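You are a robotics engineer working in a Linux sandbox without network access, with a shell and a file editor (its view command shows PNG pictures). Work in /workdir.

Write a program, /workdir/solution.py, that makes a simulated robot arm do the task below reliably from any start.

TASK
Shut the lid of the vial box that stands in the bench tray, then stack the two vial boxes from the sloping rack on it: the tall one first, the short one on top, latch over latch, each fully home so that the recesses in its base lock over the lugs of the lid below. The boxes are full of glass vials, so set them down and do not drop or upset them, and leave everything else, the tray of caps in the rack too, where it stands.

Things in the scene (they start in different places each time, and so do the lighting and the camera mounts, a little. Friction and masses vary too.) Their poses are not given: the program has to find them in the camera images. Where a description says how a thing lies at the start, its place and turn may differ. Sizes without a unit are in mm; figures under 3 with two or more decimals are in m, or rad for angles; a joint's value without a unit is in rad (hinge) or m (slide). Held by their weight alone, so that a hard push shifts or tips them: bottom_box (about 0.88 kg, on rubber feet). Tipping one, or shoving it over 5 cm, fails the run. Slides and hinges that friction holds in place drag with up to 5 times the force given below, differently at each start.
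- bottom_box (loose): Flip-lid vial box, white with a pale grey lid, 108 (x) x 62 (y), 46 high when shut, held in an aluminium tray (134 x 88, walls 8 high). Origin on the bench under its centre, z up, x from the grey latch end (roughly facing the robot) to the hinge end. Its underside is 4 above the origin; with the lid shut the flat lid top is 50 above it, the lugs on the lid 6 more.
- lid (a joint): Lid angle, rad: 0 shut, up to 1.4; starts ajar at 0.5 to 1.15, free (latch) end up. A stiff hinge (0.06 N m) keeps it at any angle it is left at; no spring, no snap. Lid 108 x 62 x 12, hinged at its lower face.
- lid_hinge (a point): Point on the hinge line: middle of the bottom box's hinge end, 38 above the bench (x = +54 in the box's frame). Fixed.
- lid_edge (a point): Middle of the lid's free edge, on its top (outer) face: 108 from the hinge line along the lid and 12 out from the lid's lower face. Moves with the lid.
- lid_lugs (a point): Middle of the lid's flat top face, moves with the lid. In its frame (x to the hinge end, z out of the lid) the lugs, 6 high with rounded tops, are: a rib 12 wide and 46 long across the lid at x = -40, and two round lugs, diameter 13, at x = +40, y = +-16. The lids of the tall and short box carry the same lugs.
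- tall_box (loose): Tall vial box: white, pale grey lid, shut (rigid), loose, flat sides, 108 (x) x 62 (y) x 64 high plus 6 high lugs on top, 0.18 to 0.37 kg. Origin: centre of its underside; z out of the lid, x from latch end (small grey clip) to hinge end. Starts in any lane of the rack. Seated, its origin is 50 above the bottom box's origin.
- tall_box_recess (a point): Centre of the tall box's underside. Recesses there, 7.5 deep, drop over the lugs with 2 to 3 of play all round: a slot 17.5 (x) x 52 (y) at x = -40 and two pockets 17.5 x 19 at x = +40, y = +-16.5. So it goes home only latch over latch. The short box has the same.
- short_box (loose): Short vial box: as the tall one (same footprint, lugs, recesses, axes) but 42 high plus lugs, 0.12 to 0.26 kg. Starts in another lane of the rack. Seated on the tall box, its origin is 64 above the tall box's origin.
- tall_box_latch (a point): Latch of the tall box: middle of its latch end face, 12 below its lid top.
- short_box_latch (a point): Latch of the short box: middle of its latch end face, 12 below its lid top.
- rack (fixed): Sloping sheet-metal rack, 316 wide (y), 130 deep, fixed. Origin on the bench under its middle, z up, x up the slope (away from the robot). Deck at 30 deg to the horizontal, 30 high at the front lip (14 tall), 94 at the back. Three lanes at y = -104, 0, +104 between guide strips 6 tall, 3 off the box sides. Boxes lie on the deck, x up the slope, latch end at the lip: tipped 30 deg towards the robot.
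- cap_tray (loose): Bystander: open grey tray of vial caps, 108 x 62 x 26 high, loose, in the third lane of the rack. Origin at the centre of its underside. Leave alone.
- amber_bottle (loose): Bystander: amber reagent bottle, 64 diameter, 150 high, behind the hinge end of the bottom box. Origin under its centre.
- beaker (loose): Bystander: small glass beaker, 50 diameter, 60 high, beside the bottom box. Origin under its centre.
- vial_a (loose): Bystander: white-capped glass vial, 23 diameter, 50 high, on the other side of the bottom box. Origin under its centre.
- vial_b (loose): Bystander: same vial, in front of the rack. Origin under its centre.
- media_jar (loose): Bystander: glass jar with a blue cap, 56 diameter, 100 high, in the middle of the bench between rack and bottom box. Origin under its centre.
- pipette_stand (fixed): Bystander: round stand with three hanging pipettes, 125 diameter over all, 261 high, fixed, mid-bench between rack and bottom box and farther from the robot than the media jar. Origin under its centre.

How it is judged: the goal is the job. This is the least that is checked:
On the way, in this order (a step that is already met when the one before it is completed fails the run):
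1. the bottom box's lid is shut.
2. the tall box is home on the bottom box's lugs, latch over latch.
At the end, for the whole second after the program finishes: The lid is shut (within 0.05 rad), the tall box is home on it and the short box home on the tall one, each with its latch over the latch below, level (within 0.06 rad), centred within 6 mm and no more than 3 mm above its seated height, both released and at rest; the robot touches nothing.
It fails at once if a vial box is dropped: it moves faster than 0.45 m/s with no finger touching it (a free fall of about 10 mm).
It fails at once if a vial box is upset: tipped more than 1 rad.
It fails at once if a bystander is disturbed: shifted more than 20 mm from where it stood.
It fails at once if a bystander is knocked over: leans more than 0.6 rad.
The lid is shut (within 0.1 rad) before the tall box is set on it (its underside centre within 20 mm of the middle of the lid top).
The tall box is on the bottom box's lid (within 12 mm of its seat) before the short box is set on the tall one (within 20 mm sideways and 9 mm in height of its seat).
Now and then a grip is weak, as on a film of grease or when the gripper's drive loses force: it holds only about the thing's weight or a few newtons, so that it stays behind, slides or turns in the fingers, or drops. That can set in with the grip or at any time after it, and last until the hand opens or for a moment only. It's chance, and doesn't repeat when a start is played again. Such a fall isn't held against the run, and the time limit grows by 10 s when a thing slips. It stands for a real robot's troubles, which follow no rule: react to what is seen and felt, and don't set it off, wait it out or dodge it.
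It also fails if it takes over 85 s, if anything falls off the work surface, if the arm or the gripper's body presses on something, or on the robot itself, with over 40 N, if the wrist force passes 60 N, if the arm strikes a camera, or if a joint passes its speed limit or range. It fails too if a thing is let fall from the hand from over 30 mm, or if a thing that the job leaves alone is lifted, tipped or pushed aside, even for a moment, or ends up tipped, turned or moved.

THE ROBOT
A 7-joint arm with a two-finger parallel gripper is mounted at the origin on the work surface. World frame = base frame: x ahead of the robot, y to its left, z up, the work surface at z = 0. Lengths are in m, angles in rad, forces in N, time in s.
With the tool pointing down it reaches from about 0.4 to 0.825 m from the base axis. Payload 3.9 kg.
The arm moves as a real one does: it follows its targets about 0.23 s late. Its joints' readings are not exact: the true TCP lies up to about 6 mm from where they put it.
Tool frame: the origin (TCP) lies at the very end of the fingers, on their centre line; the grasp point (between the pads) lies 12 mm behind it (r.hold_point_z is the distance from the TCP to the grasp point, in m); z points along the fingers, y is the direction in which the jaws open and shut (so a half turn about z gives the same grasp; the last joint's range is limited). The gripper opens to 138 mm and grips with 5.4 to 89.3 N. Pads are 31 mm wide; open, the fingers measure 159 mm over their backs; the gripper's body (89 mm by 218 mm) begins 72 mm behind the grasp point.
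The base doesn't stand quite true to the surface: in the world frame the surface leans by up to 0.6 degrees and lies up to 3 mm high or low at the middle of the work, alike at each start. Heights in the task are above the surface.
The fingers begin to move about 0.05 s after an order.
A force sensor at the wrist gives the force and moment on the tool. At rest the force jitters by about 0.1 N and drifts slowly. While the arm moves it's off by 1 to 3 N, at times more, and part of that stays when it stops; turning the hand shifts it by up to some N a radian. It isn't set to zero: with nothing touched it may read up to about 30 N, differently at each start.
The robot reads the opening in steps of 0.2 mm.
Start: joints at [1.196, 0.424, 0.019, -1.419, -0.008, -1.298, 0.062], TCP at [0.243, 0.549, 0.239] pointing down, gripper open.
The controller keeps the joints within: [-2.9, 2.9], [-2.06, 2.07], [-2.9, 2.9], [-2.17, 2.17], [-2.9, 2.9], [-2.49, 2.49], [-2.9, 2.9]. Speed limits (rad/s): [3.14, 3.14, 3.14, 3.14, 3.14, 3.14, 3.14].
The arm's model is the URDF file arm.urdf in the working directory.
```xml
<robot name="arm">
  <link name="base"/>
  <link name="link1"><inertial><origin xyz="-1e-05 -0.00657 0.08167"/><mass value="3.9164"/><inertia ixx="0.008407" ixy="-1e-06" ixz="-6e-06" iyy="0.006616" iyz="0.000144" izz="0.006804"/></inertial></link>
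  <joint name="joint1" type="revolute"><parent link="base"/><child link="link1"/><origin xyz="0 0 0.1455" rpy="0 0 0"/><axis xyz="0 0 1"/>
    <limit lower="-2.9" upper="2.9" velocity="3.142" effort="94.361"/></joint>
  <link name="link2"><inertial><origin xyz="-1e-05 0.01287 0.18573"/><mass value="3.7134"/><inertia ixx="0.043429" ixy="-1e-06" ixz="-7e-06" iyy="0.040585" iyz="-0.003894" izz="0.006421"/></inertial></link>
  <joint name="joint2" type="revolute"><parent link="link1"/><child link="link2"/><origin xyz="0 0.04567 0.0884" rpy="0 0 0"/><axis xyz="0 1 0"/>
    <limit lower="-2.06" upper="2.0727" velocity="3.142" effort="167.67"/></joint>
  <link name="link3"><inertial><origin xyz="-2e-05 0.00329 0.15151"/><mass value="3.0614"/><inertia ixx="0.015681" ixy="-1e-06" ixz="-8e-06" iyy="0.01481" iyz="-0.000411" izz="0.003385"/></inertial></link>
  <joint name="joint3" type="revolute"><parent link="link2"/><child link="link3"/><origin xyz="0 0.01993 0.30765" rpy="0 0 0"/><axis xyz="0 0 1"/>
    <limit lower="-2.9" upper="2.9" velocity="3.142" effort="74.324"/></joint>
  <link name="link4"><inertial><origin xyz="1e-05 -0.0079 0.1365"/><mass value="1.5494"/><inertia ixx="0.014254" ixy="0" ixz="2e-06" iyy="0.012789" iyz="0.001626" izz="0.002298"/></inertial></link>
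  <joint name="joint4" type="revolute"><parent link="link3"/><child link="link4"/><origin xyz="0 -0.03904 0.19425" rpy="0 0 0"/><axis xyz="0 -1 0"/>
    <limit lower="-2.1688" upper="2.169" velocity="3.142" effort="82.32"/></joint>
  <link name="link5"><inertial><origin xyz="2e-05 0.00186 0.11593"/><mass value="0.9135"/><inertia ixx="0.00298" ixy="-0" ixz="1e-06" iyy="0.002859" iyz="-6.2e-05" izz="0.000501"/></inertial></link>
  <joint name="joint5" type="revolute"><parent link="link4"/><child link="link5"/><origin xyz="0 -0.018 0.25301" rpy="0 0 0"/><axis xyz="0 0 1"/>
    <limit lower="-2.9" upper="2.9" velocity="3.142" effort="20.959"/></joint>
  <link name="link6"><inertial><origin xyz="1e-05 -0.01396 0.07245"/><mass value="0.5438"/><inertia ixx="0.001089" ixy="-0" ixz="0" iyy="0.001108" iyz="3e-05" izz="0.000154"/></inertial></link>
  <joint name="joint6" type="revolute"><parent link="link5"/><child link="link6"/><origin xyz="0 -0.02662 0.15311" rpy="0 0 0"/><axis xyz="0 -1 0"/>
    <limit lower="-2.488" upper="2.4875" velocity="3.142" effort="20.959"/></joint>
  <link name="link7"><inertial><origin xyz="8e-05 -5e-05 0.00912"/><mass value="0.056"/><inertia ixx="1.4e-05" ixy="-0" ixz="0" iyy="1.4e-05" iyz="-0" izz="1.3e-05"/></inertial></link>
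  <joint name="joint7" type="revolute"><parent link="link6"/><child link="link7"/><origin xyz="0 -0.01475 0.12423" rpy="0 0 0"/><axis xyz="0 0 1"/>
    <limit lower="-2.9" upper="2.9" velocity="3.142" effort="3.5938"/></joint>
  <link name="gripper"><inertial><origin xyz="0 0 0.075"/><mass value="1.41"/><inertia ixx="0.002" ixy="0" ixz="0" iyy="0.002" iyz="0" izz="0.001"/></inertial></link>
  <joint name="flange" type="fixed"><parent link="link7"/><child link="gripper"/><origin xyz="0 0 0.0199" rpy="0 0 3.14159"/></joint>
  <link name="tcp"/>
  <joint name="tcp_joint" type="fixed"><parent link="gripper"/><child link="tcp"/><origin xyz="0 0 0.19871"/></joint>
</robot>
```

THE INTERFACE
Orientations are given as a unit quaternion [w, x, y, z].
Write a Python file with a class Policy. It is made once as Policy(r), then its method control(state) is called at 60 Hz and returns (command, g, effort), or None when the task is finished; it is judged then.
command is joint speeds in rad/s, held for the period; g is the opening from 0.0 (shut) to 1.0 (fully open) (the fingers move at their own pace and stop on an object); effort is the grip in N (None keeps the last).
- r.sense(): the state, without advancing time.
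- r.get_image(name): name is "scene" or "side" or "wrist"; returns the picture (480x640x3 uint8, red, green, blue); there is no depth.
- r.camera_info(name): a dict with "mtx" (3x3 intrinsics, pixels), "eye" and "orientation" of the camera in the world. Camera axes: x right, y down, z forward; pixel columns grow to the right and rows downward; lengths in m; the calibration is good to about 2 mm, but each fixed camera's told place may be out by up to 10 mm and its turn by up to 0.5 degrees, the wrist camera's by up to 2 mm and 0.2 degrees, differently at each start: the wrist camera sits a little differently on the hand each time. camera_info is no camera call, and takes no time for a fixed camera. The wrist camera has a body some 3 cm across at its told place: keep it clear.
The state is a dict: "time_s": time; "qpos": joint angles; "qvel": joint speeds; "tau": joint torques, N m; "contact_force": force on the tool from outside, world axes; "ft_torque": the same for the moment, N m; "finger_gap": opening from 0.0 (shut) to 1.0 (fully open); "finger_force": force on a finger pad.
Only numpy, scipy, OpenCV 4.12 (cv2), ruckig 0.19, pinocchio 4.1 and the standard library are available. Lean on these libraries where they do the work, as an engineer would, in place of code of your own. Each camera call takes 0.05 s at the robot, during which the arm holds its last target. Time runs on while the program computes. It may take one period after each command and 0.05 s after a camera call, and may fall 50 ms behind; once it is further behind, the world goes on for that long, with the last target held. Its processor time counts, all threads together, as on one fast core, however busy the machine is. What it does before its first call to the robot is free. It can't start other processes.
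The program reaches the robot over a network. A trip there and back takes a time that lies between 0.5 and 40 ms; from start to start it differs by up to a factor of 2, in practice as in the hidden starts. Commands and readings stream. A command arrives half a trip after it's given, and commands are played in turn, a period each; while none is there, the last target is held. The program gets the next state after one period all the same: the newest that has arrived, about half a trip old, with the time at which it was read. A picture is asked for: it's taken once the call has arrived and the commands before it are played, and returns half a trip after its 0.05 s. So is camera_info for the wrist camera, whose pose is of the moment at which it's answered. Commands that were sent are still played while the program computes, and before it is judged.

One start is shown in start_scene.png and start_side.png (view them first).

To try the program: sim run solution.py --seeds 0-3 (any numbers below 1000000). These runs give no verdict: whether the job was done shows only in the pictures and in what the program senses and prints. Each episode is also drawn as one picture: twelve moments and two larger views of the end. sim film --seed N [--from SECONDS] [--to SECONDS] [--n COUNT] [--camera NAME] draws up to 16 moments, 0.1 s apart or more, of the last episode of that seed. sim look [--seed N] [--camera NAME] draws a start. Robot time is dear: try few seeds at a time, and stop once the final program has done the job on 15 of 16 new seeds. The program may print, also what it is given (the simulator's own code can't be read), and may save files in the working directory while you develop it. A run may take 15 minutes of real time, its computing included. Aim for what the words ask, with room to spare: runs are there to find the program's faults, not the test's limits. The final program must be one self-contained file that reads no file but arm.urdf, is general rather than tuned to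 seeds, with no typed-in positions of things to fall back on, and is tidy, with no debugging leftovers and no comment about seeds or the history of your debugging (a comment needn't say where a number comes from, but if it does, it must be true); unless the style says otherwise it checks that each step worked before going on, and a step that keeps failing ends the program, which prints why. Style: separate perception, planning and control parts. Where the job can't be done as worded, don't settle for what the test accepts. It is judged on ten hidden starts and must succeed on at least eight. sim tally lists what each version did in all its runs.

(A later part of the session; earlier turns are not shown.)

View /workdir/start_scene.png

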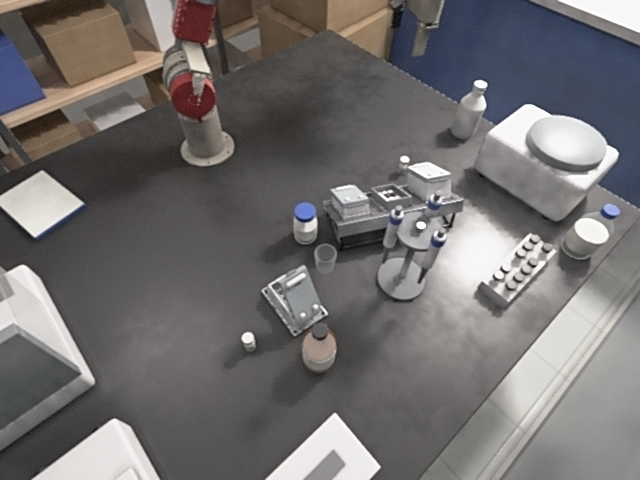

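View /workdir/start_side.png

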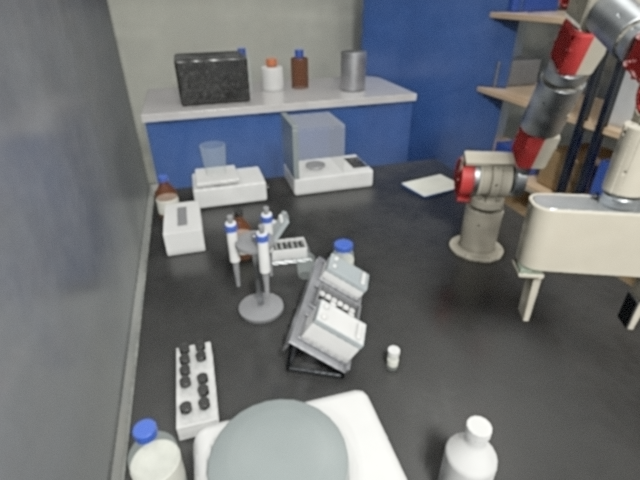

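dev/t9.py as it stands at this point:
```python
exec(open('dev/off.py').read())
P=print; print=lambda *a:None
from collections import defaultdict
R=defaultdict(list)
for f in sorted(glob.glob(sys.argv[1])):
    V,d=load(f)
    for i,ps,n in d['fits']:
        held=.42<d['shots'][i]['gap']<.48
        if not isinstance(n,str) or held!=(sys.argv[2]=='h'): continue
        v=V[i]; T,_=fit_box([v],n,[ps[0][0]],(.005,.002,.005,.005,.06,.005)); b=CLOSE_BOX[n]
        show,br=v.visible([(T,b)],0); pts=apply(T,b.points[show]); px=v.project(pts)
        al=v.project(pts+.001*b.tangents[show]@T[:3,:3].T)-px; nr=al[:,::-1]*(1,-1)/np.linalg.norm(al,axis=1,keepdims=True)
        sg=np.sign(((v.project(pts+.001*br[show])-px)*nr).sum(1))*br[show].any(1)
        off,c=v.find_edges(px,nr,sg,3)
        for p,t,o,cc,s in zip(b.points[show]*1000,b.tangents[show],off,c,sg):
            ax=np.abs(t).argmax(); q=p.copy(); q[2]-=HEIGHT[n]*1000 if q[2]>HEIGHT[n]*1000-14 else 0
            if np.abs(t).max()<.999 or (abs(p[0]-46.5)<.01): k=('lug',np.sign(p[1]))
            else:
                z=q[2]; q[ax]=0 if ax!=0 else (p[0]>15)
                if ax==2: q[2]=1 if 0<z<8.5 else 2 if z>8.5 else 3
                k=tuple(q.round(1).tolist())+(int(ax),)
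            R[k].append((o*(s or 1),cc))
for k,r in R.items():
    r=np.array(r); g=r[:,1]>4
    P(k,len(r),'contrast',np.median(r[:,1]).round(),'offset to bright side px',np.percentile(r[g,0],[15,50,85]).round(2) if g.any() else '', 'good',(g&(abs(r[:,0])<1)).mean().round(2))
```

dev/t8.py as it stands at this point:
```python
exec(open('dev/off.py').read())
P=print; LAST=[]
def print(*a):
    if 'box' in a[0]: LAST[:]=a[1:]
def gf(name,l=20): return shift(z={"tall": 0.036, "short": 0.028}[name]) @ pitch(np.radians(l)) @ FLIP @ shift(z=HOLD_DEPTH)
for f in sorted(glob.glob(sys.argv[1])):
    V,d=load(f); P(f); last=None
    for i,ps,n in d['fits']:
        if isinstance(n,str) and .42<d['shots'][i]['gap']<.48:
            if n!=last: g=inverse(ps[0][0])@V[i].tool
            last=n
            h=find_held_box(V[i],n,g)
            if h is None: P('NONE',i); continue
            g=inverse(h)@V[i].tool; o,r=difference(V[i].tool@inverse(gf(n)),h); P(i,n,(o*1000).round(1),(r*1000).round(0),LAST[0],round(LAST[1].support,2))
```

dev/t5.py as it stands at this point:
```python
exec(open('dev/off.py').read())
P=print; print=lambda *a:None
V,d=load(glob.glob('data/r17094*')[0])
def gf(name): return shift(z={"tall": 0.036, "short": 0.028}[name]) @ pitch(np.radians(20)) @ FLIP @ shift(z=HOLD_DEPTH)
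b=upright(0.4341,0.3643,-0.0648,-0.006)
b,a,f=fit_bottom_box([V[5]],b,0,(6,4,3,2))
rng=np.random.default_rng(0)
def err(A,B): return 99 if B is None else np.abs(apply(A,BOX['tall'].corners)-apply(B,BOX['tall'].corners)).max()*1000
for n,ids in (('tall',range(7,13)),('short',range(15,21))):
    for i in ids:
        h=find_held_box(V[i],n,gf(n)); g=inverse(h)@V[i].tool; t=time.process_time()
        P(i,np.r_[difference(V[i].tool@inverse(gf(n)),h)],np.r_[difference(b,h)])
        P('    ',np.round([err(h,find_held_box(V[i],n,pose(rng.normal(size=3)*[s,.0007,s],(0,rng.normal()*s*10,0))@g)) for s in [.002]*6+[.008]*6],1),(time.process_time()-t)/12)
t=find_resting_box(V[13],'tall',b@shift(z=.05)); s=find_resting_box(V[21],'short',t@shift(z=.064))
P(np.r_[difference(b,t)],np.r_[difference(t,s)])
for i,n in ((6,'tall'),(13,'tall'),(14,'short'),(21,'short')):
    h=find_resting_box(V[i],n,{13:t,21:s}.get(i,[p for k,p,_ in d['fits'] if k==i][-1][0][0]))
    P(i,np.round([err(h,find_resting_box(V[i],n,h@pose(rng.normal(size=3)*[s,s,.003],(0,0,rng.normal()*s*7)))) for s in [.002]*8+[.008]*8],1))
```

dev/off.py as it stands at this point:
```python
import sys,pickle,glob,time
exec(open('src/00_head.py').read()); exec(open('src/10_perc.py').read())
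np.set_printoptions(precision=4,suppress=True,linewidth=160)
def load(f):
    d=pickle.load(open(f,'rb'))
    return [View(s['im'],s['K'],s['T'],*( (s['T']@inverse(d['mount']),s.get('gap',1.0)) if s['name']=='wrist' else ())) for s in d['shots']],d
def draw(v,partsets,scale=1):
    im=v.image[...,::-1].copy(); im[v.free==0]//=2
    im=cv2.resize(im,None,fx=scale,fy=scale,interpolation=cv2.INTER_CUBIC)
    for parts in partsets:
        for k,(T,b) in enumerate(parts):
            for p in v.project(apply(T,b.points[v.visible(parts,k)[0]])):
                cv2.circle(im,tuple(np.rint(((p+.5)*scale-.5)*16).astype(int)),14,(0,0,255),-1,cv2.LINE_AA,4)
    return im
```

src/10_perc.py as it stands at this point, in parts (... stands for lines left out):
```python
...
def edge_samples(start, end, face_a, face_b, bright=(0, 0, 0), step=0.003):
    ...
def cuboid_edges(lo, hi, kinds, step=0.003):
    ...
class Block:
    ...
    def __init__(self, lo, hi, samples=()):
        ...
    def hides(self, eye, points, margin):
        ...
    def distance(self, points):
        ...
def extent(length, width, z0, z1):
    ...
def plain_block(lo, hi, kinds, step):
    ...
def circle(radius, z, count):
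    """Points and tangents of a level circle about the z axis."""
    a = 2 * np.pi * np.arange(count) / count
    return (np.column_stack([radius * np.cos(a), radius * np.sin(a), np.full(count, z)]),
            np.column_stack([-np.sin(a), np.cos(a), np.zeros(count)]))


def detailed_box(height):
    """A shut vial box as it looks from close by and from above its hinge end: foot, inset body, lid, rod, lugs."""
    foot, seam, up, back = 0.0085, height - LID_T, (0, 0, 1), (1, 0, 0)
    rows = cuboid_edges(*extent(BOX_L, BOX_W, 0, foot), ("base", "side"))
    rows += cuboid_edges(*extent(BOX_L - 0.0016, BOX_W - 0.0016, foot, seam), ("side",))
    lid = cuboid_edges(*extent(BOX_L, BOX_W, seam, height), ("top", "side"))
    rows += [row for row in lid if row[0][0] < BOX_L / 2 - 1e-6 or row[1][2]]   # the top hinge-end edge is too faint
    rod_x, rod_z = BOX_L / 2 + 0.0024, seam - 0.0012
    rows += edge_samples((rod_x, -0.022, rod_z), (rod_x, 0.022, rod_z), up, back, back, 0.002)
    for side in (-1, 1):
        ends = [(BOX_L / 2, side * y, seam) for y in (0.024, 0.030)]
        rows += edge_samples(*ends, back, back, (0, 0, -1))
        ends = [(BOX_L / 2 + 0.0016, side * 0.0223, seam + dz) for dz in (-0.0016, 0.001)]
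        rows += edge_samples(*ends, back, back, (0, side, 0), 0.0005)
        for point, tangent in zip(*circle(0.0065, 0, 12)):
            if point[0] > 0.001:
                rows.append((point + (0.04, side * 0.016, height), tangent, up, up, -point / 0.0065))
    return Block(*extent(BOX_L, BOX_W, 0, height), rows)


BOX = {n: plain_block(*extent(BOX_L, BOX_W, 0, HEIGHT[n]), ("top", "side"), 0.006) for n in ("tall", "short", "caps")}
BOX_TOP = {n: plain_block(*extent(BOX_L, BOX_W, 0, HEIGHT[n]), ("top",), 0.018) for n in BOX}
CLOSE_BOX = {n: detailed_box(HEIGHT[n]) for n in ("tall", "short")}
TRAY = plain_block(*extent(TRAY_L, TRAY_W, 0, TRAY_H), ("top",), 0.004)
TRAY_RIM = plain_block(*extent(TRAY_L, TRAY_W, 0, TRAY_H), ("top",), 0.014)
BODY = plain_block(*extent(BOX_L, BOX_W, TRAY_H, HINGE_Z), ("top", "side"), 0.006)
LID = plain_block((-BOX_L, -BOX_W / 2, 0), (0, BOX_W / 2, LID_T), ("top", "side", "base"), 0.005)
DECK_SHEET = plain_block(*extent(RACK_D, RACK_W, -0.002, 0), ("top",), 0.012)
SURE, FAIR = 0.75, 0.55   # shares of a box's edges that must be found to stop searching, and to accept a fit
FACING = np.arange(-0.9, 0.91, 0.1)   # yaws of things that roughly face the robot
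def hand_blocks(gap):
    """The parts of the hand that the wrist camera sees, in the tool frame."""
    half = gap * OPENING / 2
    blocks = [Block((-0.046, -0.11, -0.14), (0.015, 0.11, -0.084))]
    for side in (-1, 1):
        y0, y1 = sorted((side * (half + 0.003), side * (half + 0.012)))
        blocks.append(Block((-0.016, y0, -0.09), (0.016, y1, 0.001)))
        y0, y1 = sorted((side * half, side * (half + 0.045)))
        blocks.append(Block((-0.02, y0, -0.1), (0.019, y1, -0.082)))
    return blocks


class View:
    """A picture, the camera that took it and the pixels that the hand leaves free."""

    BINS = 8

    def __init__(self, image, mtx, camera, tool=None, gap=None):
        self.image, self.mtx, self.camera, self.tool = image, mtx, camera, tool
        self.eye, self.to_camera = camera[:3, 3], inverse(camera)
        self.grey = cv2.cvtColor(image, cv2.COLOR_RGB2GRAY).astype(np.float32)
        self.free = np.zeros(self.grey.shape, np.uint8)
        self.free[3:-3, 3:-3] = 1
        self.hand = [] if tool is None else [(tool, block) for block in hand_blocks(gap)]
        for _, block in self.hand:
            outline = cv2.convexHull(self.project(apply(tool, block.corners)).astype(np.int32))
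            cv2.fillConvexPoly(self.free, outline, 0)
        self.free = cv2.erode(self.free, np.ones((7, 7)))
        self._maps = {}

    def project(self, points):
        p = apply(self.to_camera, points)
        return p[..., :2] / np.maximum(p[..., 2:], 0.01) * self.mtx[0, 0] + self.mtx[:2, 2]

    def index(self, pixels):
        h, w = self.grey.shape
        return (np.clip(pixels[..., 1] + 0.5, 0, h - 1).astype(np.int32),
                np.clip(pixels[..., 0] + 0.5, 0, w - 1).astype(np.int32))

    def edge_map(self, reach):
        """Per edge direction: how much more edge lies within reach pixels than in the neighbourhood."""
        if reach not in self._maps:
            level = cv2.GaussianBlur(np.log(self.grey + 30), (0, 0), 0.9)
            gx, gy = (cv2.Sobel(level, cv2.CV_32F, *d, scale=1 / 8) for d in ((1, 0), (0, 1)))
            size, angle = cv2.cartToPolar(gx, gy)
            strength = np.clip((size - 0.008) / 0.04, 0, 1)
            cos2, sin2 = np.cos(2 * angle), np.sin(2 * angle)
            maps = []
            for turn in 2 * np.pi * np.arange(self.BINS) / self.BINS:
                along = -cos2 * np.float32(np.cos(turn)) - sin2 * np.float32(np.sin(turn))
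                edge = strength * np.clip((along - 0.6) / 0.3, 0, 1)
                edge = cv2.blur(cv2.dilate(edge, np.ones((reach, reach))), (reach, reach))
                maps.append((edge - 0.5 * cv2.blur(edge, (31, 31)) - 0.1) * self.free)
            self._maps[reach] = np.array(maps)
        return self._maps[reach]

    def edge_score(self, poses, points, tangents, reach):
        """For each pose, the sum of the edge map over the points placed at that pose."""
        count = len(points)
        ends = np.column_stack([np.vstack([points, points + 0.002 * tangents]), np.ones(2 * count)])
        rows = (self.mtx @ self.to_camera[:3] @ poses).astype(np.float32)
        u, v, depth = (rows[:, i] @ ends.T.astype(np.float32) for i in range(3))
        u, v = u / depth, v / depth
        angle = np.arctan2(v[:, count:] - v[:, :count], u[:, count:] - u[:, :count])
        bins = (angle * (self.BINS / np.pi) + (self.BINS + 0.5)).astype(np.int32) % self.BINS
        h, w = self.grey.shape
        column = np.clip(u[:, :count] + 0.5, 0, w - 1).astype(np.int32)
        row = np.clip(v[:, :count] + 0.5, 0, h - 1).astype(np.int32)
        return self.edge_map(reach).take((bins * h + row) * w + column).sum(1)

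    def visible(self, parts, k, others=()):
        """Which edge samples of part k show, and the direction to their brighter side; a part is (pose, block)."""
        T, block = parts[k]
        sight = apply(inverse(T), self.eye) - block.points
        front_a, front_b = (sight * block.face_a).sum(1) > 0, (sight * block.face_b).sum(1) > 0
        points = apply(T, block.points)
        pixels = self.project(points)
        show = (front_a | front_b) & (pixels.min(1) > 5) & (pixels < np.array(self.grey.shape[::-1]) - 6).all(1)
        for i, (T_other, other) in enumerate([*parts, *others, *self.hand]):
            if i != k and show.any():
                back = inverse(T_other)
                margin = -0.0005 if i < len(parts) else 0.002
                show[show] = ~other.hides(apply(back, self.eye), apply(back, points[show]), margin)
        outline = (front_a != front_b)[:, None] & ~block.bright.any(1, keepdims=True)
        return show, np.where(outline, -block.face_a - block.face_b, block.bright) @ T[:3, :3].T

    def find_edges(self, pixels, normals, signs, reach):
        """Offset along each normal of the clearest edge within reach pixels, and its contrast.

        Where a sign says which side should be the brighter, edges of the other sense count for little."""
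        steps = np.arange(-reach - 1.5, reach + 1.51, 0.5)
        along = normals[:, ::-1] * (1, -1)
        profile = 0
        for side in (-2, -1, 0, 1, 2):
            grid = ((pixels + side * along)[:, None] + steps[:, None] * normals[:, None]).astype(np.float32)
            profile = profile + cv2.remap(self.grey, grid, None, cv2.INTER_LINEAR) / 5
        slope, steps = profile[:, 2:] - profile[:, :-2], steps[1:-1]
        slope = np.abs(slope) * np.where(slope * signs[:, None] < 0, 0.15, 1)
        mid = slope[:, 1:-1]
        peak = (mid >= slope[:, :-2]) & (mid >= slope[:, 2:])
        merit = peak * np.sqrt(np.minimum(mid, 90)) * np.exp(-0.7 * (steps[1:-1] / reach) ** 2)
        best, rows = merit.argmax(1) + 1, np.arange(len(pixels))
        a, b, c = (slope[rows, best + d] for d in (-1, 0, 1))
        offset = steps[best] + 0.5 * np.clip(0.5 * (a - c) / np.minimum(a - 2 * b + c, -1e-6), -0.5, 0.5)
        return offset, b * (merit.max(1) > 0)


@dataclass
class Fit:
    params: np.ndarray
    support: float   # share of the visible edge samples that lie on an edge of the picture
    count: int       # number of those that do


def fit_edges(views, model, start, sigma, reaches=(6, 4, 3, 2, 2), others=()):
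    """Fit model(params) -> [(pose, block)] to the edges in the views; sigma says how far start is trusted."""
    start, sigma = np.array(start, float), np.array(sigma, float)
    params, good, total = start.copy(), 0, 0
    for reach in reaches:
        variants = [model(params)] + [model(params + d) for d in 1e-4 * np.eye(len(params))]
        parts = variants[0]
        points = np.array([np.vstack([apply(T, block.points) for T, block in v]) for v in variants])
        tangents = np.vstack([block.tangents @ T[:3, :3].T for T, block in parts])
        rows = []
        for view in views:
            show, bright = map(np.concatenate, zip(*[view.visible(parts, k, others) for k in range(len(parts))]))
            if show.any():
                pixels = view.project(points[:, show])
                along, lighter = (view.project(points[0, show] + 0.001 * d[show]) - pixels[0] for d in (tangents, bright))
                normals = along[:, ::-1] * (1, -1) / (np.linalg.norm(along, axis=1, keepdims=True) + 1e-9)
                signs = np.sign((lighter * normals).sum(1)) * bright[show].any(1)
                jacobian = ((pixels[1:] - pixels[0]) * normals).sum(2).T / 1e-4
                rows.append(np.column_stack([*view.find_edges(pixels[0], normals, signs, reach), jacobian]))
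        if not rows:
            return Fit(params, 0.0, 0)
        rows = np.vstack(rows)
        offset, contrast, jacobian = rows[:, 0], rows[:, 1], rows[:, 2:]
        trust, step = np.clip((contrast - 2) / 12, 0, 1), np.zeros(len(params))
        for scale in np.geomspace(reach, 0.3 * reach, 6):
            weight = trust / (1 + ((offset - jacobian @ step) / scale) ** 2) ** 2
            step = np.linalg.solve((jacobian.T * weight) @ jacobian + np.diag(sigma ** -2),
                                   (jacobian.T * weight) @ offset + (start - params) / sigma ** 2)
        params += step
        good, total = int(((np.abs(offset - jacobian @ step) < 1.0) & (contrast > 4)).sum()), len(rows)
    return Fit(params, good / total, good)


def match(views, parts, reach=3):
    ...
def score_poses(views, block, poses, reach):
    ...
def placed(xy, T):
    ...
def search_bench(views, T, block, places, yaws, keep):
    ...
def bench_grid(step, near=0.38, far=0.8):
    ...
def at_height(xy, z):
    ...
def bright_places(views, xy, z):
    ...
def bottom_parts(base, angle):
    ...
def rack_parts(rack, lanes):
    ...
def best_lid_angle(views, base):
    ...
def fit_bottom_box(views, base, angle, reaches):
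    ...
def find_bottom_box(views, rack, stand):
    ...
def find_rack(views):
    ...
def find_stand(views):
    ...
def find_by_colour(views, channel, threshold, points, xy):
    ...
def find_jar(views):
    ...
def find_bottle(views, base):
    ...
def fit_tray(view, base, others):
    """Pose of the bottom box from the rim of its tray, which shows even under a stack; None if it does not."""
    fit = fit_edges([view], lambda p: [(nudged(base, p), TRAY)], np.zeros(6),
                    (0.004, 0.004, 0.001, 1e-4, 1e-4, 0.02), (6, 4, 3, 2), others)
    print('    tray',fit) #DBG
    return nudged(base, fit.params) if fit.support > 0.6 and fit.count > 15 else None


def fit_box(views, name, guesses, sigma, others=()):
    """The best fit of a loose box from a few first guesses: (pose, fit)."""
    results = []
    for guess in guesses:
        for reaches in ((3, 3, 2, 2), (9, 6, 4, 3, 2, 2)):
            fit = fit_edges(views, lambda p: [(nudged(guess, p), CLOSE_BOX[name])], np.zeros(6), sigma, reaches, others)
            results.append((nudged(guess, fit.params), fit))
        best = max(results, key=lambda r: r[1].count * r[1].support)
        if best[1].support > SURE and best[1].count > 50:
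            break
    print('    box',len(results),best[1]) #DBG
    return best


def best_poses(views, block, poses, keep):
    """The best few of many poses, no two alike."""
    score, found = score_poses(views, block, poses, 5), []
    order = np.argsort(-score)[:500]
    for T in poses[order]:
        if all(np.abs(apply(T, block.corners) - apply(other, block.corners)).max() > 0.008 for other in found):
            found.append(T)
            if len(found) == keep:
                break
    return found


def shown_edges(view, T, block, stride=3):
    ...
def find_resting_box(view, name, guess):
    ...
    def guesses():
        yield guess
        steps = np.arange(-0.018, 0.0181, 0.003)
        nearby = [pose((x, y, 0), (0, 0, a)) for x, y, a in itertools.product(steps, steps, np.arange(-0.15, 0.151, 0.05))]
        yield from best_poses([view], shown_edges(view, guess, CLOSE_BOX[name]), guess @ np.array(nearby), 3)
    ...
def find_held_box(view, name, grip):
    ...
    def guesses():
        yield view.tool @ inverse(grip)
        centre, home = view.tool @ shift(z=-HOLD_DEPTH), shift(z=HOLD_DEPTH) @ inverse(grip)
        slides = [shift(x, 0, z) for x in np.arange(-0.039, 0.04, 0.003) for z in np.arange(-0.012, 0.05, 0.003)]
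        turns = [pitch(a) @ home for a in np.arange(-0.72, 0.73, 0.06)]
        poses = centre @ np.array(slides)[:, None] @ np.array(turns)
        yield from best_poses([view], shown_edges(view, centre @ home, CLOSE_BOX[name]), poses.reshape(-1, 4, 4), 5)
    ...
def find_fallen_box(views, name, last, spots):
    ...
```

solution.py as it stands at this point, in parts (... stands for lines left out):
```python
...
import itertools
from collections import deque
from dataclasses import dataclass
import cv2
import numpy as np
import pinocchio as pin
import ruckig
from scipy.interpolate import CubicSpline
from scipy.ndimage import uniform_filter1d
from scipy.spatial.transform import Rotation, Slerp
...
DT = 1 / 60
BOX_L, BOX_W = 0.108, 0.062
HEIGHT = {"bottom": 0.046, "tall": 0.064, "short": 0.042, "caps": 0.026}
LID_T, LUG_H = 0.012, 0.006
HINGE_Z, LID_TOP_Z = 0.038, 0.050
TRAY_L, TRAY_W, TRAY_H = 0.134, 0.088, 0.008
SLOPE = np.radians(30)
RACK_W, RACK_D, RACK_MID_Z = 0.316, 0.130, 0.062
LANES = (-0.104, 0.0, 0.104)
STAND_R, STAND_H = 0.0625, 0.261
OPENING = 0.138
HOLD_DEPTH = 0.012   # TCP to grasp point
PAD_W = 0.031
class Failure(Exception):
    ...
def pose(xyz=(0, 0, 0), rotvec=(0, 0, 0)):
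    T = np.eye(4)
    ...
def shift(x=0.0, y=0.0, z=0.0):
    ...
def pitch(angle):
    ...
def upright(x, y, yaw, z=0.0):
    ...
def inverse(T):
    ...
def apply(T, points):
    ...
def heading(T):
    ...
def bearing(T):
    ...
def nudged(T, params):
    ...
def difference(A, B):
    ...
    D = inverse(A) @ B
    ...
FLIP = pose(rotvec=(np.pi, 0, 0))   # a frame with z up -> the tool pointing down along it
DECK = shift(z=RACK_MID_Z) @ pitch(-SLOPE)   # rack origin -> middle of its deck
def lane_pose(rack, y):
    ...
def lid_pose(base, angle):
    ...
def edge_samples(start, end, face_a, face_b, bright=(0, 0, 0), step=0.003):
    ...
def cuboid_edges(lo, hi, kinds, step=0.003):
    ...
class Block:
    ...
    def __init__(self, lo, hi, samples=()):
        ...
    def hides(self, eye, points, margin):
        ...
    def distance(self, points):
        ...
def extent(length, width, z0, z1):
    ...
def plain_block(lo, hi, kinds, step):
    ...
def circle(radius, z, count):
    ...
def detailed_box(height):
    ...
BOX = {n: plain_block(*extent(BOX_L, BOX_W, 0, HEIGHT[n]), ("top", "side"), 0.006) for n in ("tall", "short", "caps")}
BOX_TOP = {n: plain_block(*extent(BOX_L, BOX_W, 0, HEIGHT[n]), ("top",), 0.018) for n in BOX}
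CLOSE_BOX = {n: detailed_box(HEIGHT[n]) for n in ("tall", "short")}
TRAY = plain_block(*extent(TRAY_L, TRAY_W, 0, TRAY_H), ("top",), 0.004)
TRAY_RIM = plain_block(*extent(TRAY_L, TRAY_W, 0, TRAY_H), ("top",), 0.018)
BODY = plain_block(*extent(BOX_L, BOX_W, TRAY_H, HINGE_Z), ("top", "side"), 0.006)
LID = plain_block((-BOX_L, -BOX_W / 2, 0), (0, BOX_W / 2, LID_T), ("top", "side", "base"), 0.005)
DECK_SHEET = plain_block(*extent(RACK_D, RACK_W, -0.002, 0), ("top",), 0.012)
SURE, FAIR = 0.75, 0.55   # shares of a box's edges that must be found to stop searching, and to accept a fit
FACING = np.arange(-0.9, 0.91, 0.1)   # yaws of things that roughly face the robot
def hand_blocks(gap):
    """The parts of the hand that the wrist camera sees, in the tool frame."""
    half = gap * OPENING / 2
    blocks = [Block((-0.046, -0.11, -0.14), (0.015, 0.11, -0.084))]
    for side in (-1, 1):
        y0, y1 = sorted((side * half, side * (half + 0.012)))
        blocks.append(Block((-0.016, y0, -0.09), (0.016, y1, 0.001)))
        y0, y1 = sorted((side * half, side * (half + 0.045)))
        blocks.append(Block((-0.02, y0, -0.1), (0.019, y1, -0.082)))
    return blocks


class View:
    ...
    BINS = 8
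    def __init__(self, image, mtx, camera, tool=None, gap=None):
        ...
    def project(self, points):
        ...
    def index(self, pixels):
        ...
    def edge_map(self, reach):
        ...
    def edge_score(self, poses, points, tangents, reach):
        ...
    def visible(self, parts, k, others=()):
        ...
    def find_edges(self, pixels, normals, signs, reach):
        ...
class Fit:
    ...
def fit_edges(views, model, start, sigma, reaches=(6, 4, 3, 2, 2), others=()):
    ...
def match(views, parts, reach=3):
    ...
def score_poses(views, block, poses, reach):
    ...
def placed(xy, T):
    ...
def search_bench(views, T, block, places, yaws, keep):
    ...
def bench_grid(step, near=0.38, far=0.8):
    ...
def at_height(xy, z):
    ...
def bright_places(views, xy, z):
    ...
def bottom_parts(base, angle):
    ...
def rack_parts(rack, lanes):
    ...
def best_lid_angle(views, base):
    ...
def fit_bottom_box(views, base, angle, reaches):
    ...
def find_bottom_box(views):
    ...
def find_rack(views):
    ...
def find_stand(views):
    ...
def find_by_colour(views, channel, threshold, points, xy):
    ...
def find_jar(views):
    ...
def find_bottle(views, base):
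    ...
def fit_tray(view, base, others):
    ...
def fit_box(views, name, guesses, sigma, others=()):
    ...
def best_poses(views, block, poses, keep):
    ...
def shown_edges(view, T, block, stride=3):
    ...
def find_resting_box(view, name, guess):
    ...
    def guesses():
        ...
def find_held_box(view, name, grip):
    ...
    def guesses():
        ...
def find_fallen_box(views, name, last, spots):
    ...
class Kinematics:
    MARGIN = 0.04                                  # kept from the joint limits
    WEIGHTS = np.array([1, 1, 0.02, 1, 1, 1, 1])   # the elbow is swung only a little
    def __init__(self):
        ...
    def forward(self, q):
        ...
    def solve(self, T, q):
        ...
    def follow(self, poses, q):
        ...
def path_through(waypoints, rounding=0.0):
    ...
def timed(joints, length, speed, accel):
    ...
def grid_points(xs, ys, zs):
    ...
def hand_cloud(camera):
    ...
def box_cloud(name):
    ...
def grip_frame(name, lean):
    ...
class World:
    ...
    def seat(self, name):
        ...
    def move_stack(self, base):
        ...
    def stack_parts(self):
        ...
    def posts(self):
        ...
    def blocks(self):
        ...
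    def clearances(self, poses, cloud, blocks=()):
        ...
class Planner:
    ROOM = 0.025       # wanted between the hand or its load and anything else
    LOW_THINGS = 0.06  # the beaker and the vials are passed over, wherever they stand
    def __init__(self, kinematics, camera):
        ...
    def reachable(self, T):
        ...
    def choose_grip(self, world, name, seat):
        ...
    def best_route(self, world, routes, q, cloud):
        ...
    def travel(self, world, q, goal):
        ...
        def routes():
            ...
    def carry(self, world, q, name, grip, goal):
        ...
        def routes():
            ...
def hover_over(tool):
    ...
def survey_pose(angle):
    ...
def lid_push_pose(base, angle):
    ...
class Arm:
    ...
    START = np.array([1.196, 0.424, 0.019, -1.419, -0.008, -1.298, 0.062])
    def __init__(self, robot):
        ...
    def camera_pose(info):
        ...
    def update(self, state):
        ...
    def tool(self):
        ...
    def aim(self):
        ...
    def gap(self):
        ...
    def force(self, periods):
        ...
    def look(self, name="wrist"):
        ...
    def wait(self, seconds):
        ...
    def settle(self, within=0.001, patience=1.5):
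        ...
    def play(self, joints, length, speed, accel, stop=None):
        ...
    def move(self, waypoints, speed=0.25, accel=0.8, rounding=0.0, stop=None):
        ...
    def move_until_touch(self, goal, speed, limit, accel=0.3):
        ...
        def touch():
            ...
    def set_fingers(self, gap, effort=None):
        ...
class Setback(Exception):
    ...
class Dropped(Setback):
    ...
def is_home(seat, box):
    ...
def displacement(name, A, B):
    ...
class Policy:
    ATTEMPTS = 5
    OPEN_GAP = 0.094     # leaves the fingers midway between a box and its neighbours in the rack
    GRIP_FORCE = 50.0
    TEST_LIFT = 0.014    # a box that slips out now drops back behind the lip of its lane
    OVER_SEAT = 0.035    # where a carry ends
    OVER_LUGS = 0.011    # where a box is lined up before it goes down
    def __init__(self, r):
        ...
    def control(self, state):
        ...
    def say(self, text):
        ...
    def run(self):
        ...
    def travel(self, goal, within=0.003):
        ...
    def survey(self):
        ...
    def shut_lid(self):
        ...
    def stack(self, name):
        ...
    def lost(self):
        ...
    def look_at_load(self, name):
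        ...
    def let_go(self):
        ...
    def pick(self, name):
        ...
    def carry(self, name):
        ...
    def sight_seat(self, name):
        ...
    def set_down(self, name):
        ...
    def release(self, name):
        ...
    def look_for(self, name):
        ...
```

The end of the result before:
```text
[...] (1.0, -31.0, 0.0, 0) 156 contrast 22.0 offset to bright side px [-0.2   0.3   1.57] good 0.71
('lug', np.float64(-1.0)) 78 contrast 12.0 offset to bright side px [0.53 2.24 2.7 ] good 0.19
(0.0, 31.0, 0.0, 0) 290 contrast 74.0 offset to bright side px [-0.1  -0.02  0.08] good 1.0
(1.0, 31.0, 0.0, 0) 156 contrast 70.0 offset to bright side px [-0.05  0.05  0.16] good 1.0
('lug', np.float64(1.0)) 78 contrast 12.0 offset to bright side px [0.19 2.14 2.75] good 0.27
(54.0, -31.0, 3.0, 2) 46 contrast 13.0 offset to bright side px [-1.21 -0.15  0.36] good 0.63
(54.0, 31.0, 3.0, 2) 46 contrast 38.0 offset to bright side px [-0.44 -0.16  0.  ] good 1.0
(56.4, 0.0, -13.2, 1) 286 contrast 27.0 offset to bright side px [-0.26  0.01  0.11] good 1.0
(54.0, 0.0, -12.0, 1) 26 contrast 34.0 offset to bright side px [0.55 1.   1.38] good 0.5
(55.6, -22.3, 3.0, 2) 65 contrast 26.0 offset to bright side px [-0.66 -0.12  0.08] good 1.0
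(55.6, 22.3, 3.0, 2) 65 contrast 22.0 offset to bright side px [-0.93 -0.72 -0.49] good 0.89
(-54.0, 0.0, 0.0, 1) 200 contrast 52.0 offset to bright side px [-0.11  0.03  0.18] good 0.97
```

```bash
cd /workdir; python3 - <<'E'
p=open('src/10_perc.py').read()
p=p.replace('''        y0, y1 = sorted((side * (half + 0.003), side * (half + 0.012)))''','''        y0, y1 = sorted((side * half, side * (half + 0.012)))''')
a=p.index("        ends = [(BOX_L / 2, side * y, seam)"); b=p.index("    return Block(*extent(BOX_L, BOX_W, 0, height), rows)")
p=p[:a]+'''        ends = [(BOX_L / 2 + 0.0016, side * 0.0226, seam + dz) for dz in (-0.0016, 0.001)]
        rows += edge_samples(*ends, back, back, (0, side, 0), 0.0004)
'''+p[b:]
p=p.replace("BOX_L - 0.0016, BOX_W - 0.0016","BOX_L - 0.001, BOX_W - 0.001").replace("foot, inset body, lid, rod, lugs.","foot, inset body, lid and hinge rod.")
p=p.replace("< 0, 0.15, 1)","< 0, 0.3, 1)")
open('src/10_perc.py','w').write(p)
E
python3 dev/t9.py 'data/r176*' h; python3 dev/t8.py 'data/r176*'; python3 dev/t5.py
```

```text
(54.0, 0.0, 0.0, 1) 640 contrast 23.0 offset to bright side px [-0.3  -0.03  0.16] good 0.92
(54.0, -31.0, 1.0, 2) 64 contrast 24.0 offset to bright side px [-0.07  0.5   0.91] good 0.8
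(54.0, 31.0, 1.0, 2) 64 contrast 52.0 offset to bright side px [-0.33  0.01  0.42] good 1.0
(53.5, -30.5, 2.0, 2) 297 contrast 15.0 offset to bright side px [-0.64 -0.17  0.4 ] good 0.86
(53.5, -30.5, 3.0, 2) 32 contrast 17.0 offset to bright side px [-1.99 -0.49  0.  ] good 0.59
(53.5, 30.5, 2.0, 2) 297 contrast 62.0 offset to bright side px [0.09 0.23 0.91] good 0.88
(53.5, 30.5, 3.0, 2) 32 contrast 17.0 offset to bright side px [0.29 0.66 1.34] good 0.62
(1.0, -31.0, 0.0, 0) 257 contrast 23.0 offset to bright side px [-0.36  0.26  1.59] good 0.7
('lug', np.float64(-1.0)) 32 contrast 12.0 offset to bright side px [-1.44  0.17  1.09] good 0.59
(1.0, 31.0, 0.0, 0) 256 contrast 60.0 offset to bright side px [-0.45 -0.1   0.03] good 0.96
('lug', np.float64(1.0)) 32 contrast 68.0 offset to bright side px [-0.54 -0.14 -0.05] good 1.0
(54.0, -31.0, 3.0, 2) 113 contrast 26.0 offset to bright side px [-1.68 -0.13  0.45] good 0.72
(54.0, 31.0, 3.0, 2) 113 contrast 44.0 offset to bright side px [-0.76 -0.6  -0.33] good 1.0
(56.4, 0.0, -13.2, 1) 704 contrast 30.0 offset to bright side px [-0.1   0.02  0.13] good 1.0
(55.6, -22.6, 3.0, 2) 192 contrast 26.0 offset to bright side px [-2.77 -2.23 -1.75] good 0.03
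(55.6, 22.6, 3.0, 2) 192 contrast 20.0 offset to bright side px [-1.38 -0.68 -0.31] good 0.73
(0.0, 31.0, 0.0, 0) 17 contrast 59.0 offset to bright side px [-0.31 -0.03  0.21] good 0.94
data/r17652_7808.pkl
7 tall [ 0.7 -0.9  2. ] [-3.  7. -2.] 2 0.92
8 tall [ 0.9 -1.1  1.8] [-6.  3. -1.] 2 0.91
9 tall [ 0.8 -1.   1.9] [-7.  5. -3.] 2 0.79
10 tall [ 0.8 -1.   1.7] [-7.  5. -2.] 2 0.81
11 tall [ 0.5 -1.   1.8] [-5. 12.  1.] 2 0.82
14 short [ 1.3 -0.9  0.4] [ -2. -44.   2.] 2 0.88
15 short [ 1.6 -0.9  0.3] [ -4. -49.   1.] 2 0.82
16 short [ 1.4 -1.   0.5] [ -4. -43.   2.] 2 0.77
17 short [ 0.9 -0.5 -1.1] [ -5. -49.   5.] 2 0.78
18 short [-4.9 -0.4  6. ] [ -4. 116.   6.] 12 0.71
data/r17657_7807.pkl
7 tall [ 0.  -0.9  0.9] [-2.  6. -0.] 2 0.92
8 tall [ 0.2 -1.1  0.6] [-5.  2.  1.] 2 0.9
9 tall [-0.1 -0.9  0.4] [-4.  4.  1.] 2 0.86
10 tall [-0.  -0.9  0.2] [-4.  3.  2.] 2 0.93
11 tall [-0.4 -0.8  0.5] [-3. 10.  0.] 2 0.9
14 short [-0.3 -0.9 -0. ] [-0.  7.  3.] 2 0.81
15 short [-0.1 -0.9  0.2] [-1.  6.  3.] 2 0.8
16 short [-0.6 -0.9 -0.1] [-1. 12.  3.] 2 0.77
17 short [-0.4 -0.9 -0.2] [-1.  7.  4.] 2 0.76
18 short [-0.9 -0.9  0.2] [-2. 18.  4.] 2 0.84
data/r17689_7804.pkl
7 tall [ 0.3 -1.4  1.2] [-1.  3.  2.] 2 0.91
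8 tall [ 0.5 -1.6  0.9] [-4. -1.  2.] 2 0.88
9 tall [ 0.3 -1.3  0.7] [-5. -0.  1.] 2 0.76
10 tall [ 0.3 -1.2  0.5] [-5. -2.  0.] 2 0.85
11 tall [-0.1 -1.1  0.7] [-3.  7. -0.] 2 0.87
14 short [ 0.3 -1.2 -0.1] [-2.  2.  0.] 2 0.92
15 short [ -5.6  -1.2 -12. ] [-2. -4. -1.] 4 0.92
17 short [ 0.7 -1.4  0.6] [-1.  3. -0.] 2 0.93
18 short [ 0.8 -1.2 -0.3] [-2. -4.  0.] 2 0.9
19 short [ 0.5 -1.1  0.2] [-3.  6.  0.] 2 0.78
20 short [ 0.6 -1.1 -0.1] [-2.  2.  1.] 2 0.84
21 short [ 1.3 -1.1 -0.8] [ -3. -20.   1.] 2 0.81
7 [-0.0011  0.0003  0.0003 -0.0033  0.008   0.0013] [ 0.0958 -0.4527  0.0584  0.0418 -0.5081  0.1612]
     [0.1 0.1 0.1 0.2 0.1 0.2 0.1 0.2 0.1 0.1 0.2 0.2] 0.18759476491666663
8 [-0.0011  0.0003  0.0002 -0.0033  0.0068  0.0018] [ 0.0953 -0.4523  0.0979  0.0427 -0.5079  0.1645]
     [0.2 4.1 0.2 0.1 0.2 4.2 4.2 0.2 0.2 0.2 2.4 4.2] 0.18994313266666665
9 [-0.0012  0.0004 -0.     -0.0022  0.0081  0.0008] [-0.0305 -0.0059  0.0786 -0.0035  0.0021 -0.0113]
     [ 0.1  0.1  0.1  0.1  0.1  0.1  0.1  0.1  0.1 44.   0.1  0.1] 0.3921871851666667
10 [-0.0013  0.0003 -0.     -0.003   0.0088  0.0009] [ 0.0003  0.0009  0.0609  0.0099 -0.0035 -0.0131]
     [ 4.2  0.1  0.1  0.1  0.1  0.1  0.1  0.1 52.   0.1  0.1 12.3] 0.2667804045833333
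11 [-0.0013  0.0003 -0.     -0.0028  0.0092  0.001 ] [ 0.0013 -0.0005  0.0577  0.0061  0.0011 -0.0018]
     [ 4.3  0.1  4.1  0.1  4.3  0.1  0.1  4.3  0.2  0.1 56.6  9.9] 0.3525704857500001
12 [-0.0013  0.0003 -0.0001 -0.003   0.0124  0.0016] [ 0.0021  0.0008  0.052   0.0108  0.0062 -0.01  ]
     [0.2 0.2 0.2 4.5 4.5 0.2 0.2 0.2 0.2 0.2 0.2 0.2] 0.2386998121666665
15 [-0.0019  0.0005 -0.0002 -0.002   0.0044 -0.    ] [ 0.1125 -0.5551  0.0576  0.0411 -0.5166  0.1594]
     [ 0.1  7.5  7.2  0.1  0.1  0.1  0.1  0.1  0.1  0.1  0.1 16.3] 0.2511989265833332
16 [-0.0018  0.0006 -0.0004 -0.0019  0.0006 -0.0006] [ 0.1122 -0.5541  0.0969  0.0434 -0.5187  0.1607]
     [ 0.1  0.1  0.1  0.1  0.1  0.1 39.2  0.1 16.9  0.1  0.1  0.1] 0.36266126399999976
17 [-0.0019  0.0005 -0.0003 -0.0013  0.004   0.0003] [-0.0247 -0.0074  0.1448 -0.0067  0.013  -0.0129]
     [0.1 0.1 0.1 0.1 8.4 0.1 8.5 8.3 0.1 0.1 0.1 0.2] 0.1886740643333331
18 [-0.002   0.0006 -0.0002 -0.0009  0.008  -0.001 ] [0.0019 0.0041 0.1289 0.0049 0.0338 0.0019]
     [16.6  0.1  8.5  0.1  0.1  0.1 36.5 16.5  0.1 16.5  8.6 47.3] 0.367840863916667
19 [-0.002   0.0006 -0.0001 -0.0009  0.0074 -0.0004] [ 0.0028  0.0031  0.1166  0.0057  0.0342 -0.0424]
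     [ 0.1  0.1 37.2  0.1  0.1 16.3 16.6  0.1  0.1 37.7 16.4  0.2] 0.37501452141666647
20 [-0.0019  0.0006  0.0001 -0.001   0.0067 -0.0004] [ 0.0029  0.0031  0.1165  0.0045  0.033  -0.0471]
     [ 0.1 16.5 16.4  0.   0.1  0.2 16.7  0.1 16.5 17.6  0.1  0.1] 0.3920622190000002
[ 0.0028  0.0011  0.0523 -0.002  -0.0325  0.0007] [ 0.0025  0.0023  0.0638  0.0006 -0.0024 -0.041 ]
6 [ 0.1  0.1  0.1  0.1  0.2  0.1  2.8  0.5  0.1  0.6 24.7  0.2  0.6  6.7  0.2  0.2]
13 [0.  2.4 0.  2.4 2.4 2.3 0.  0.  0.  2.4 0.1 2.4 2.5 2.4 0.2 0.1]
14 [0.2 0.2 0.2 0.2 0.2 0.2 0.1 0.2 0.1 0.2 0.2 0.2 0.2 0.2 0.3 0.2]
21 [3.2 3.3 0.6 0.6 0.5 3.2 3.2 0.6 3.2 0.4 0.5 0.5 0.3 0.6 0.5 0.6]
```

```bash
cd /workdir; python3 - <<'E'
p=open('src/10_perc.py').read()
p=p.replace("side * 0.0226","side * 0.022")
p=p.replace('''def detailed_box(height):
    """A shut vial box as it looks from close by and from above its hinge end: foot, inset body, lid and hinge rod."""''','''def detailed_box(height, faint):
    """A shut vial box as it looks from above its hinge end: foot, inset body, lid and hinge rod.

    The faint edges lie so close to others that they only serve once the pose is nearly right."""''')
p=p.replace('''    rows += [row for row in lid if row[0][0] < BOX_L / 2 - 1e-6 or row[1][2]]   # the top hinge-end edge is too faint
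''','''    rows += [row for row in lid if faint or row[0][0] < BOX_L / 2 - 1e-6 or row[1][2]]
    if faint:
        rows += edge_samples((BOX_L / 2, -0.021, seam + 0.0022), (BOX_L / 2, 0.021, seam + 0.0022), back, back, up)
''')
p=p.replace('''CLOSE_BOX = {n: detailed_box(HEIGHT[n]) for n in ("tall", "short")}''','''CLOSE_BOX = {n: detailed_box(HEIGHT[n], False) for n in ("tall", "short")}
FINE_BOX = {n: detailed_box(HEIGHT[n], True) for n in ("tall", "short")}''')
p=p.replace('''    count: int       # number of those that do
''','''    count: int       # number of those that do
    merit: float     # the same, each weighted by its contrast and by how well it fits
''')
p=p.replace("params, good, total = start.copy(), 0, 0","params = start.copy()").replace("return Fit(params, 0.0, 0)","return Fit(params, 0.0, 0, 0.0)")
p=p.replace('''        good, total = int(((np.abs(offset - jacobian @ step) < 1.0) & (contrast > 4)).sum()), len(rows)
    return Fit(params, good / total, good)''','''    miss = offset - jacobian @ step
    good = (np.abs(miss) < 1.0) & (contrast > 4)
    return Fit(params, good.mean(), int(good.sum()), (trust * np.exp(-(miss / 0.8) ** 2)).sum())''')
a=p.index('def fit_box('); b=p.index('def best_poses')
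p=p[:a]+'''def fit_box(views, name, guesses, sigma, others=()):
    """The best fit of a loose box from a few first guesses, as (pose, fit); a later one has to be clearly better."""
    best = None
    for guess in guesses:
        for reaches in ((3, 3), (9, 6, 4, 3)):
            rough = nudged(guess, fit_edges(views, lambda p: [(nudged(guess, p), CLOSE_BOX[name])], np.zeros(6), sigma,
                                            reaches, others).params)
            fit = fit_edges(views, lambda p: [(nudged(rough, p), FINE_BOX[name])], np.zeros(6), sigma, (2, 2), others)
            if best is None or fit.merit > 1.08 * best[1].merit:
                best = nudged(rough, fit.params), fit
        if best[1].support > SURE and best[1].count > 60:
            break
    print('    box',guess is not None,best[1]) #DBG
    return best


'''+p[b:]
p=p.replace("shown_edges(view, guess, CLOSE_BOX[name])","shown_edges(view, guess, FINE_BOX[name])").replace("shown_edges(view, centre @ home, CLOSE_BOX[name])","shown_edges(view, centre @ home, FINE_BOX[name])")
open('src/10_perc.py','w').write(p)
E
sed -i 's/b=CLOSE_BOX/b=FINE_BOX/' dev/t9.py; python3 dev/t9.py 'data/r176*' h; python3 dev/t8.py 'data/r176*'; python3 dev/t5.py
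```

```text
(54.0, 0.0, 0.0, 1) 1280 contrast 23.0 offset to bright side px [-1.53 -0.09  0.17] good 0.7
(54.0, -31.0, 1.0, 2) 64 contrast 25.0 offset to bright side px [-0.19  0.45  1.05] good 0.67
(54.0, 31.0, 1.0, 2) 64 contrast 52.0 offset to bright side px [-0.42 -0.1   0.32] good 0.97
(53.5, -30.5, 2.0, 2) 297 contrast 15.0 offset to bright side px [-0.67 -0.27  0.35] good 0.89
(53.5, -30.5, 3.0, 2) 32 contrast 17.0 offset to bright side px [-2.05 -0.64 -0.2 ] good 0.56
(53.5, 30.5, 2.0, 2) 297 contrast 63.0 offset to bright side px [0.04 0.32 0.95] good 0.88
(53.5, 30.5, 3.0, 2) 32 contrast 19.0 offset to bright side px [0.61 0.92 1.44] good 0.56
(1.0, -31.0, 0.0, 0) 257 contrast 23.0 offset to bright side px [-0.46  0.14  1.56] good 0.7
('lug', np.float64(-1.0)) 32 contrast 13.0 offset to bright side px [-1.52  0.17  1.54] good 0.5
(1.0, 31.0, 0.0, 0) 257 contrast 59.0 offset to bright side px [-0.11  0.01  0.13] good 0.97
('lug', np.float64(1.0)) 32 contrast 68.0 offset to bright side px [-0.09 -0.01  0.05] good 1.0
(54.0, -31.0, 3.0, 2) 113 contrast 24.0 offset to bright side px [-1.63 -0.3   0.1 ] good 0.76
(54.0, 31.0, 3.0, 2) 113 contrast 45.0 offset to bright side px [-0.6  -0.33 -0.04] good 1.0
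(54.0, 0.0, -9.8, 1) 448 contrast 18.0 offset to bright side px [0.03 0.54 1.09] good 0.69
(56.4, 0.0, -13.2, 1) 704 contrast 29.0 offset to bright side px [-0.37  0.    0.37] good 0.97
(55.6, -22.0, 3.0, 2) 192 contrast 27.0 offset to bright side px [-0.41 -0.13  0.02] good 0.99
(55.6, 22.0, 3.0, 2) 192 contrast 21.0 offset to bright side px [-0.11  0.51  0.99] good 0.86
(0.0, 31.0, 0.0, 0) 19 contrast 62.0 offset to bright side px [-0.75  0.02  0.11] good 0.89
data/r17652_7808.pkl
7 tall [ 0.8 -1.1  2.1] [-7.  7. -1.] True 0.77
8 tall [ 1.  -1.3  2. ] [-10.   3.  -0.] True 0.82
9 tall [ 0.9 -1.1  1.8] [-9.  4. -2.] True 0.85
10 tall [ 0.9 -1.2  1.8] [-9.  3. -0.] True 0.92
11 tall [ 0.8 -1.2  1.8] [-7.  8.  2.] True 0.89
14 short [ 1.4 -1.   0.4] [ -4. -45.   3.] True 0.84
15 short [ 1.7 -1.1  0.4] [ -7. -50.   2.] True 0.79
16 short [ 1.4 -1.2  0.4] [ -8. -43.   5.] True 0.8
17 short [ 1.5 -1.2  0.1] [ -8. -48.   9.] True 0.84
18 short [ 2.3 -1.4 -0.6] [-10. -66.   9.] True 0.8
data/r17657_7807.pkl
7 tall [-0.1 -1.1  0.9] [-5.  9.  4.] True 0.82
8 tall [ 0.2 -1.3  0.6] [-9.  2.  4.] True 0.73
9 tall [ 0.  -1.1  0.4] [-6.  1.  3.] True 0.94
10 tall [ 0.1 -1.   0.2] [-5. -0.  3.] True 0.99
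11 tall [-0.3 -0.8  0.5] [-3.  8.  1.] True 0.95
14 short [-0.4 -1.   0.3] [-1. 15.  6.] True 0.87
15 short [-0.3 -1.1  0.3] [-2. 14.  6.] True 0.81
16 short [-0.8 -1.  -0.2] [-4. 14.  5.] True 0.84
17 short [-0.5 -1.1 -0.3] [-4.  9.  7.] True 0.9
18 short [-0.9 -1.1  0.1] [-6. 19.  6.] True 0.93
data/r17689_7804.pkl
7 tall [ 0.2 -1.6  1.3] [-4.  6.  5.] True 0.83
8 tall [ 0.5 -1.8  1. ] [-9. -0.  3.] True 0.74
9 tall [ 0.4 -1.4  0.7] [-8. -2. -0.] True 0.87
10 tall [ 0.4 -1.3  0.6] [-7. -3. -0.] True 0.91
11 tall [ 0.  -1.   0.8] [-3.  4. -2.] True 0.94
14 short [ 0.2 -1.3  0. ] [-4.  5.  1.] True 0.74
15 short [-42.7  -0.8  -9.4] [ -4. 567.   3.] True 0.75
17 short [-40.6  -1.1  -2.9] [ -4. 574.   2.] True 0.74
18 short [ 0.7 -1.3  0.2] [-3.  8.  3.] True 0.81
19 short [ 0.6 -1.2  0.2] [-6.  5.  2.] True 0.77
20 short [ 0.7 -1.2  0.1] [-5.  2.  3.] True 0.81
21 short [ 1.5 -1.2 -0.6] [ -4. -21.   3.] True 0.89
7 [-0.0011  0.0001  0.0004 -0.005   0.0069  0.0024] [ 0.0959 -0.4528  0.0586  0.0399 -0.5093  0.1618]
     [ 0.1  0.1  0.1  0.2  0.1  0.1  0.1  0.1  0.1  0.1 99.   0.1] 0.17323330825000002
8 [-0.001   0.0001  0.0003 -0.0051  0.0058  0.003 ] [ 0.0954 -0.4524  0.098   0.0408 -0.509   0.1652]
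     [ 0.1  0.1  0.1  0.1  0.1  0.1 99.   0.1  0.1  0.1  0.1  0.1] 0.30648832108333335
9 [-0.0011  0.0003 -0.     -0.0037  0.0043  0.0011] [-0.0304 -0.006   0.0786 -0.005  -0.0017 -0.0111]
     [0.1 0.1 0.1 0.1 0.1 0.1 0.1 0.1 0.1 0.1 0.1 0.1] 0.32127966525
10 [-0.0012  0.0002 -0.     -0.0043  0.0048  0.0017] [ 0.0004  0.0007  0.0609  0.0086 -0.0076 -0.0124]
     [ 0.1  0.1  0.1  0.1  0.1  0.1 51.   0.1  0.1  0.1  0.1  0.1] 0.30846716675
11 [-0.0012  0.0002 -0.0001 -0.0037  0.005   0.0023] [ 0.0014 -0.0006  0.0577  0.0051 -0.0032 -0.0006]
     [ 0.1  0.1  0.1  0.1 44.3  0.1  0.1  0.1 44.3  0.1 44.3  0.1] 0.34435784808333353
12 [-0.0012  0.0002 -0.     -0.0051  0.0077  0.0019] [ 0.0023  0.0007  0.052   0.0086  0.0015 -0.0098]
     [0.1 0.1 0.1 0.1 0.1 0.1 0.2 0.1 0.1 0.1 0.2 0.1] 0.3412587698333332
15 [-0.0018  0.0004 -0.0001 -0.0033  0.0033  0.0016] [ 0.1126 -0.5552  0.0577  0.0394 -0.5178  0.1607]
     [ 0.2  0.2  6.9  0.2  0.2  0.2 80.7  0.2  0.1  0.1  0.1  0.1] 0.3418960962499999
16 [-0.0017  0.0005 -0.0003 -0.0031  0.0001  0.0006] [ 0.1122 -0.5542  0.0971  0.0419 -0.5193  0.1617]
     [ 0.1  0.1  0.1  0.1  0.1  0.1 40.1  0.1  0.1 36.9  0.1 52. ] 0.30060758400000004
17 [-0.0017  0.0004 -0.0003 -0.0034 -0.0015  0.    ] [-0.0245 -0.0075  0.1448 -0.0089  0.0074 -0.0132]
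     [ 0.1  0.2  0.2  0.2 47.4  0.2  0.2 41.4  0.2  0.2  0.2  0.1] 0.2760561896666663
18 [-0.0018  0.0006 -0.0002 -0.0021  0.0029 -0.0019] [0.002  0.0042 0.1288 0.0037 0.0286 0.0011]
     [51.5 16.  16.  38.8  0.   0.1 15.9 56.1 49.  49.  38.7 49. ] 0.3136809060000001
19 [-0.0017  0.0005 -0.0004 -0.0014 -0.0044  0.0002] [ 0.0031  0.0031  0.1163  0.0049  0.0224 -0.0418]
     [38.5  0.1 50.3  0.1  0.1 14.3 20.4 42.5 20.3 38.4 14.3  0.1] 0.3388726136666668
20 [-0.0016  0.0005 -0.0001 -0.0008 -0.002   0.0018] [ 0.0032  0.003   0.1163  0.0045  0.0242 -0.0449]
     [ 1.6 14.8 14.7  1.3 20.6  1.6 44.6  4.5  9.  44.5 20.6 20.7] 0.32572314691666665
[ 0.0021  0.0012  0.0521 -0.0009  0.0102 -0.0016] [ 0.001   0.0021  0.0641 -0.0033 -0.0083 -0.0381]
6 [0.  0.  0.  0.  0.  0.  0.7 0.4 0.  0.6 2.3 0.  0.7 0.3 0.  0. ]
13 [0.  0.1 6.1 0.1 0.  0.  0.  2.9 0.  0.  0.1 0.  0.  0.1 0.  0.1]
14 [0.2 0.  0.1 0.1 0.1 0.2 0.2 0.1 0.  0.2 0.2 0.1 0.2 0.2 0.2 0. ]
21 [0.  0.1 0.  0.  0.  0.  0.  0.  0.  0.1 0.  0.1 1.3 0.  0.  0. ]
```

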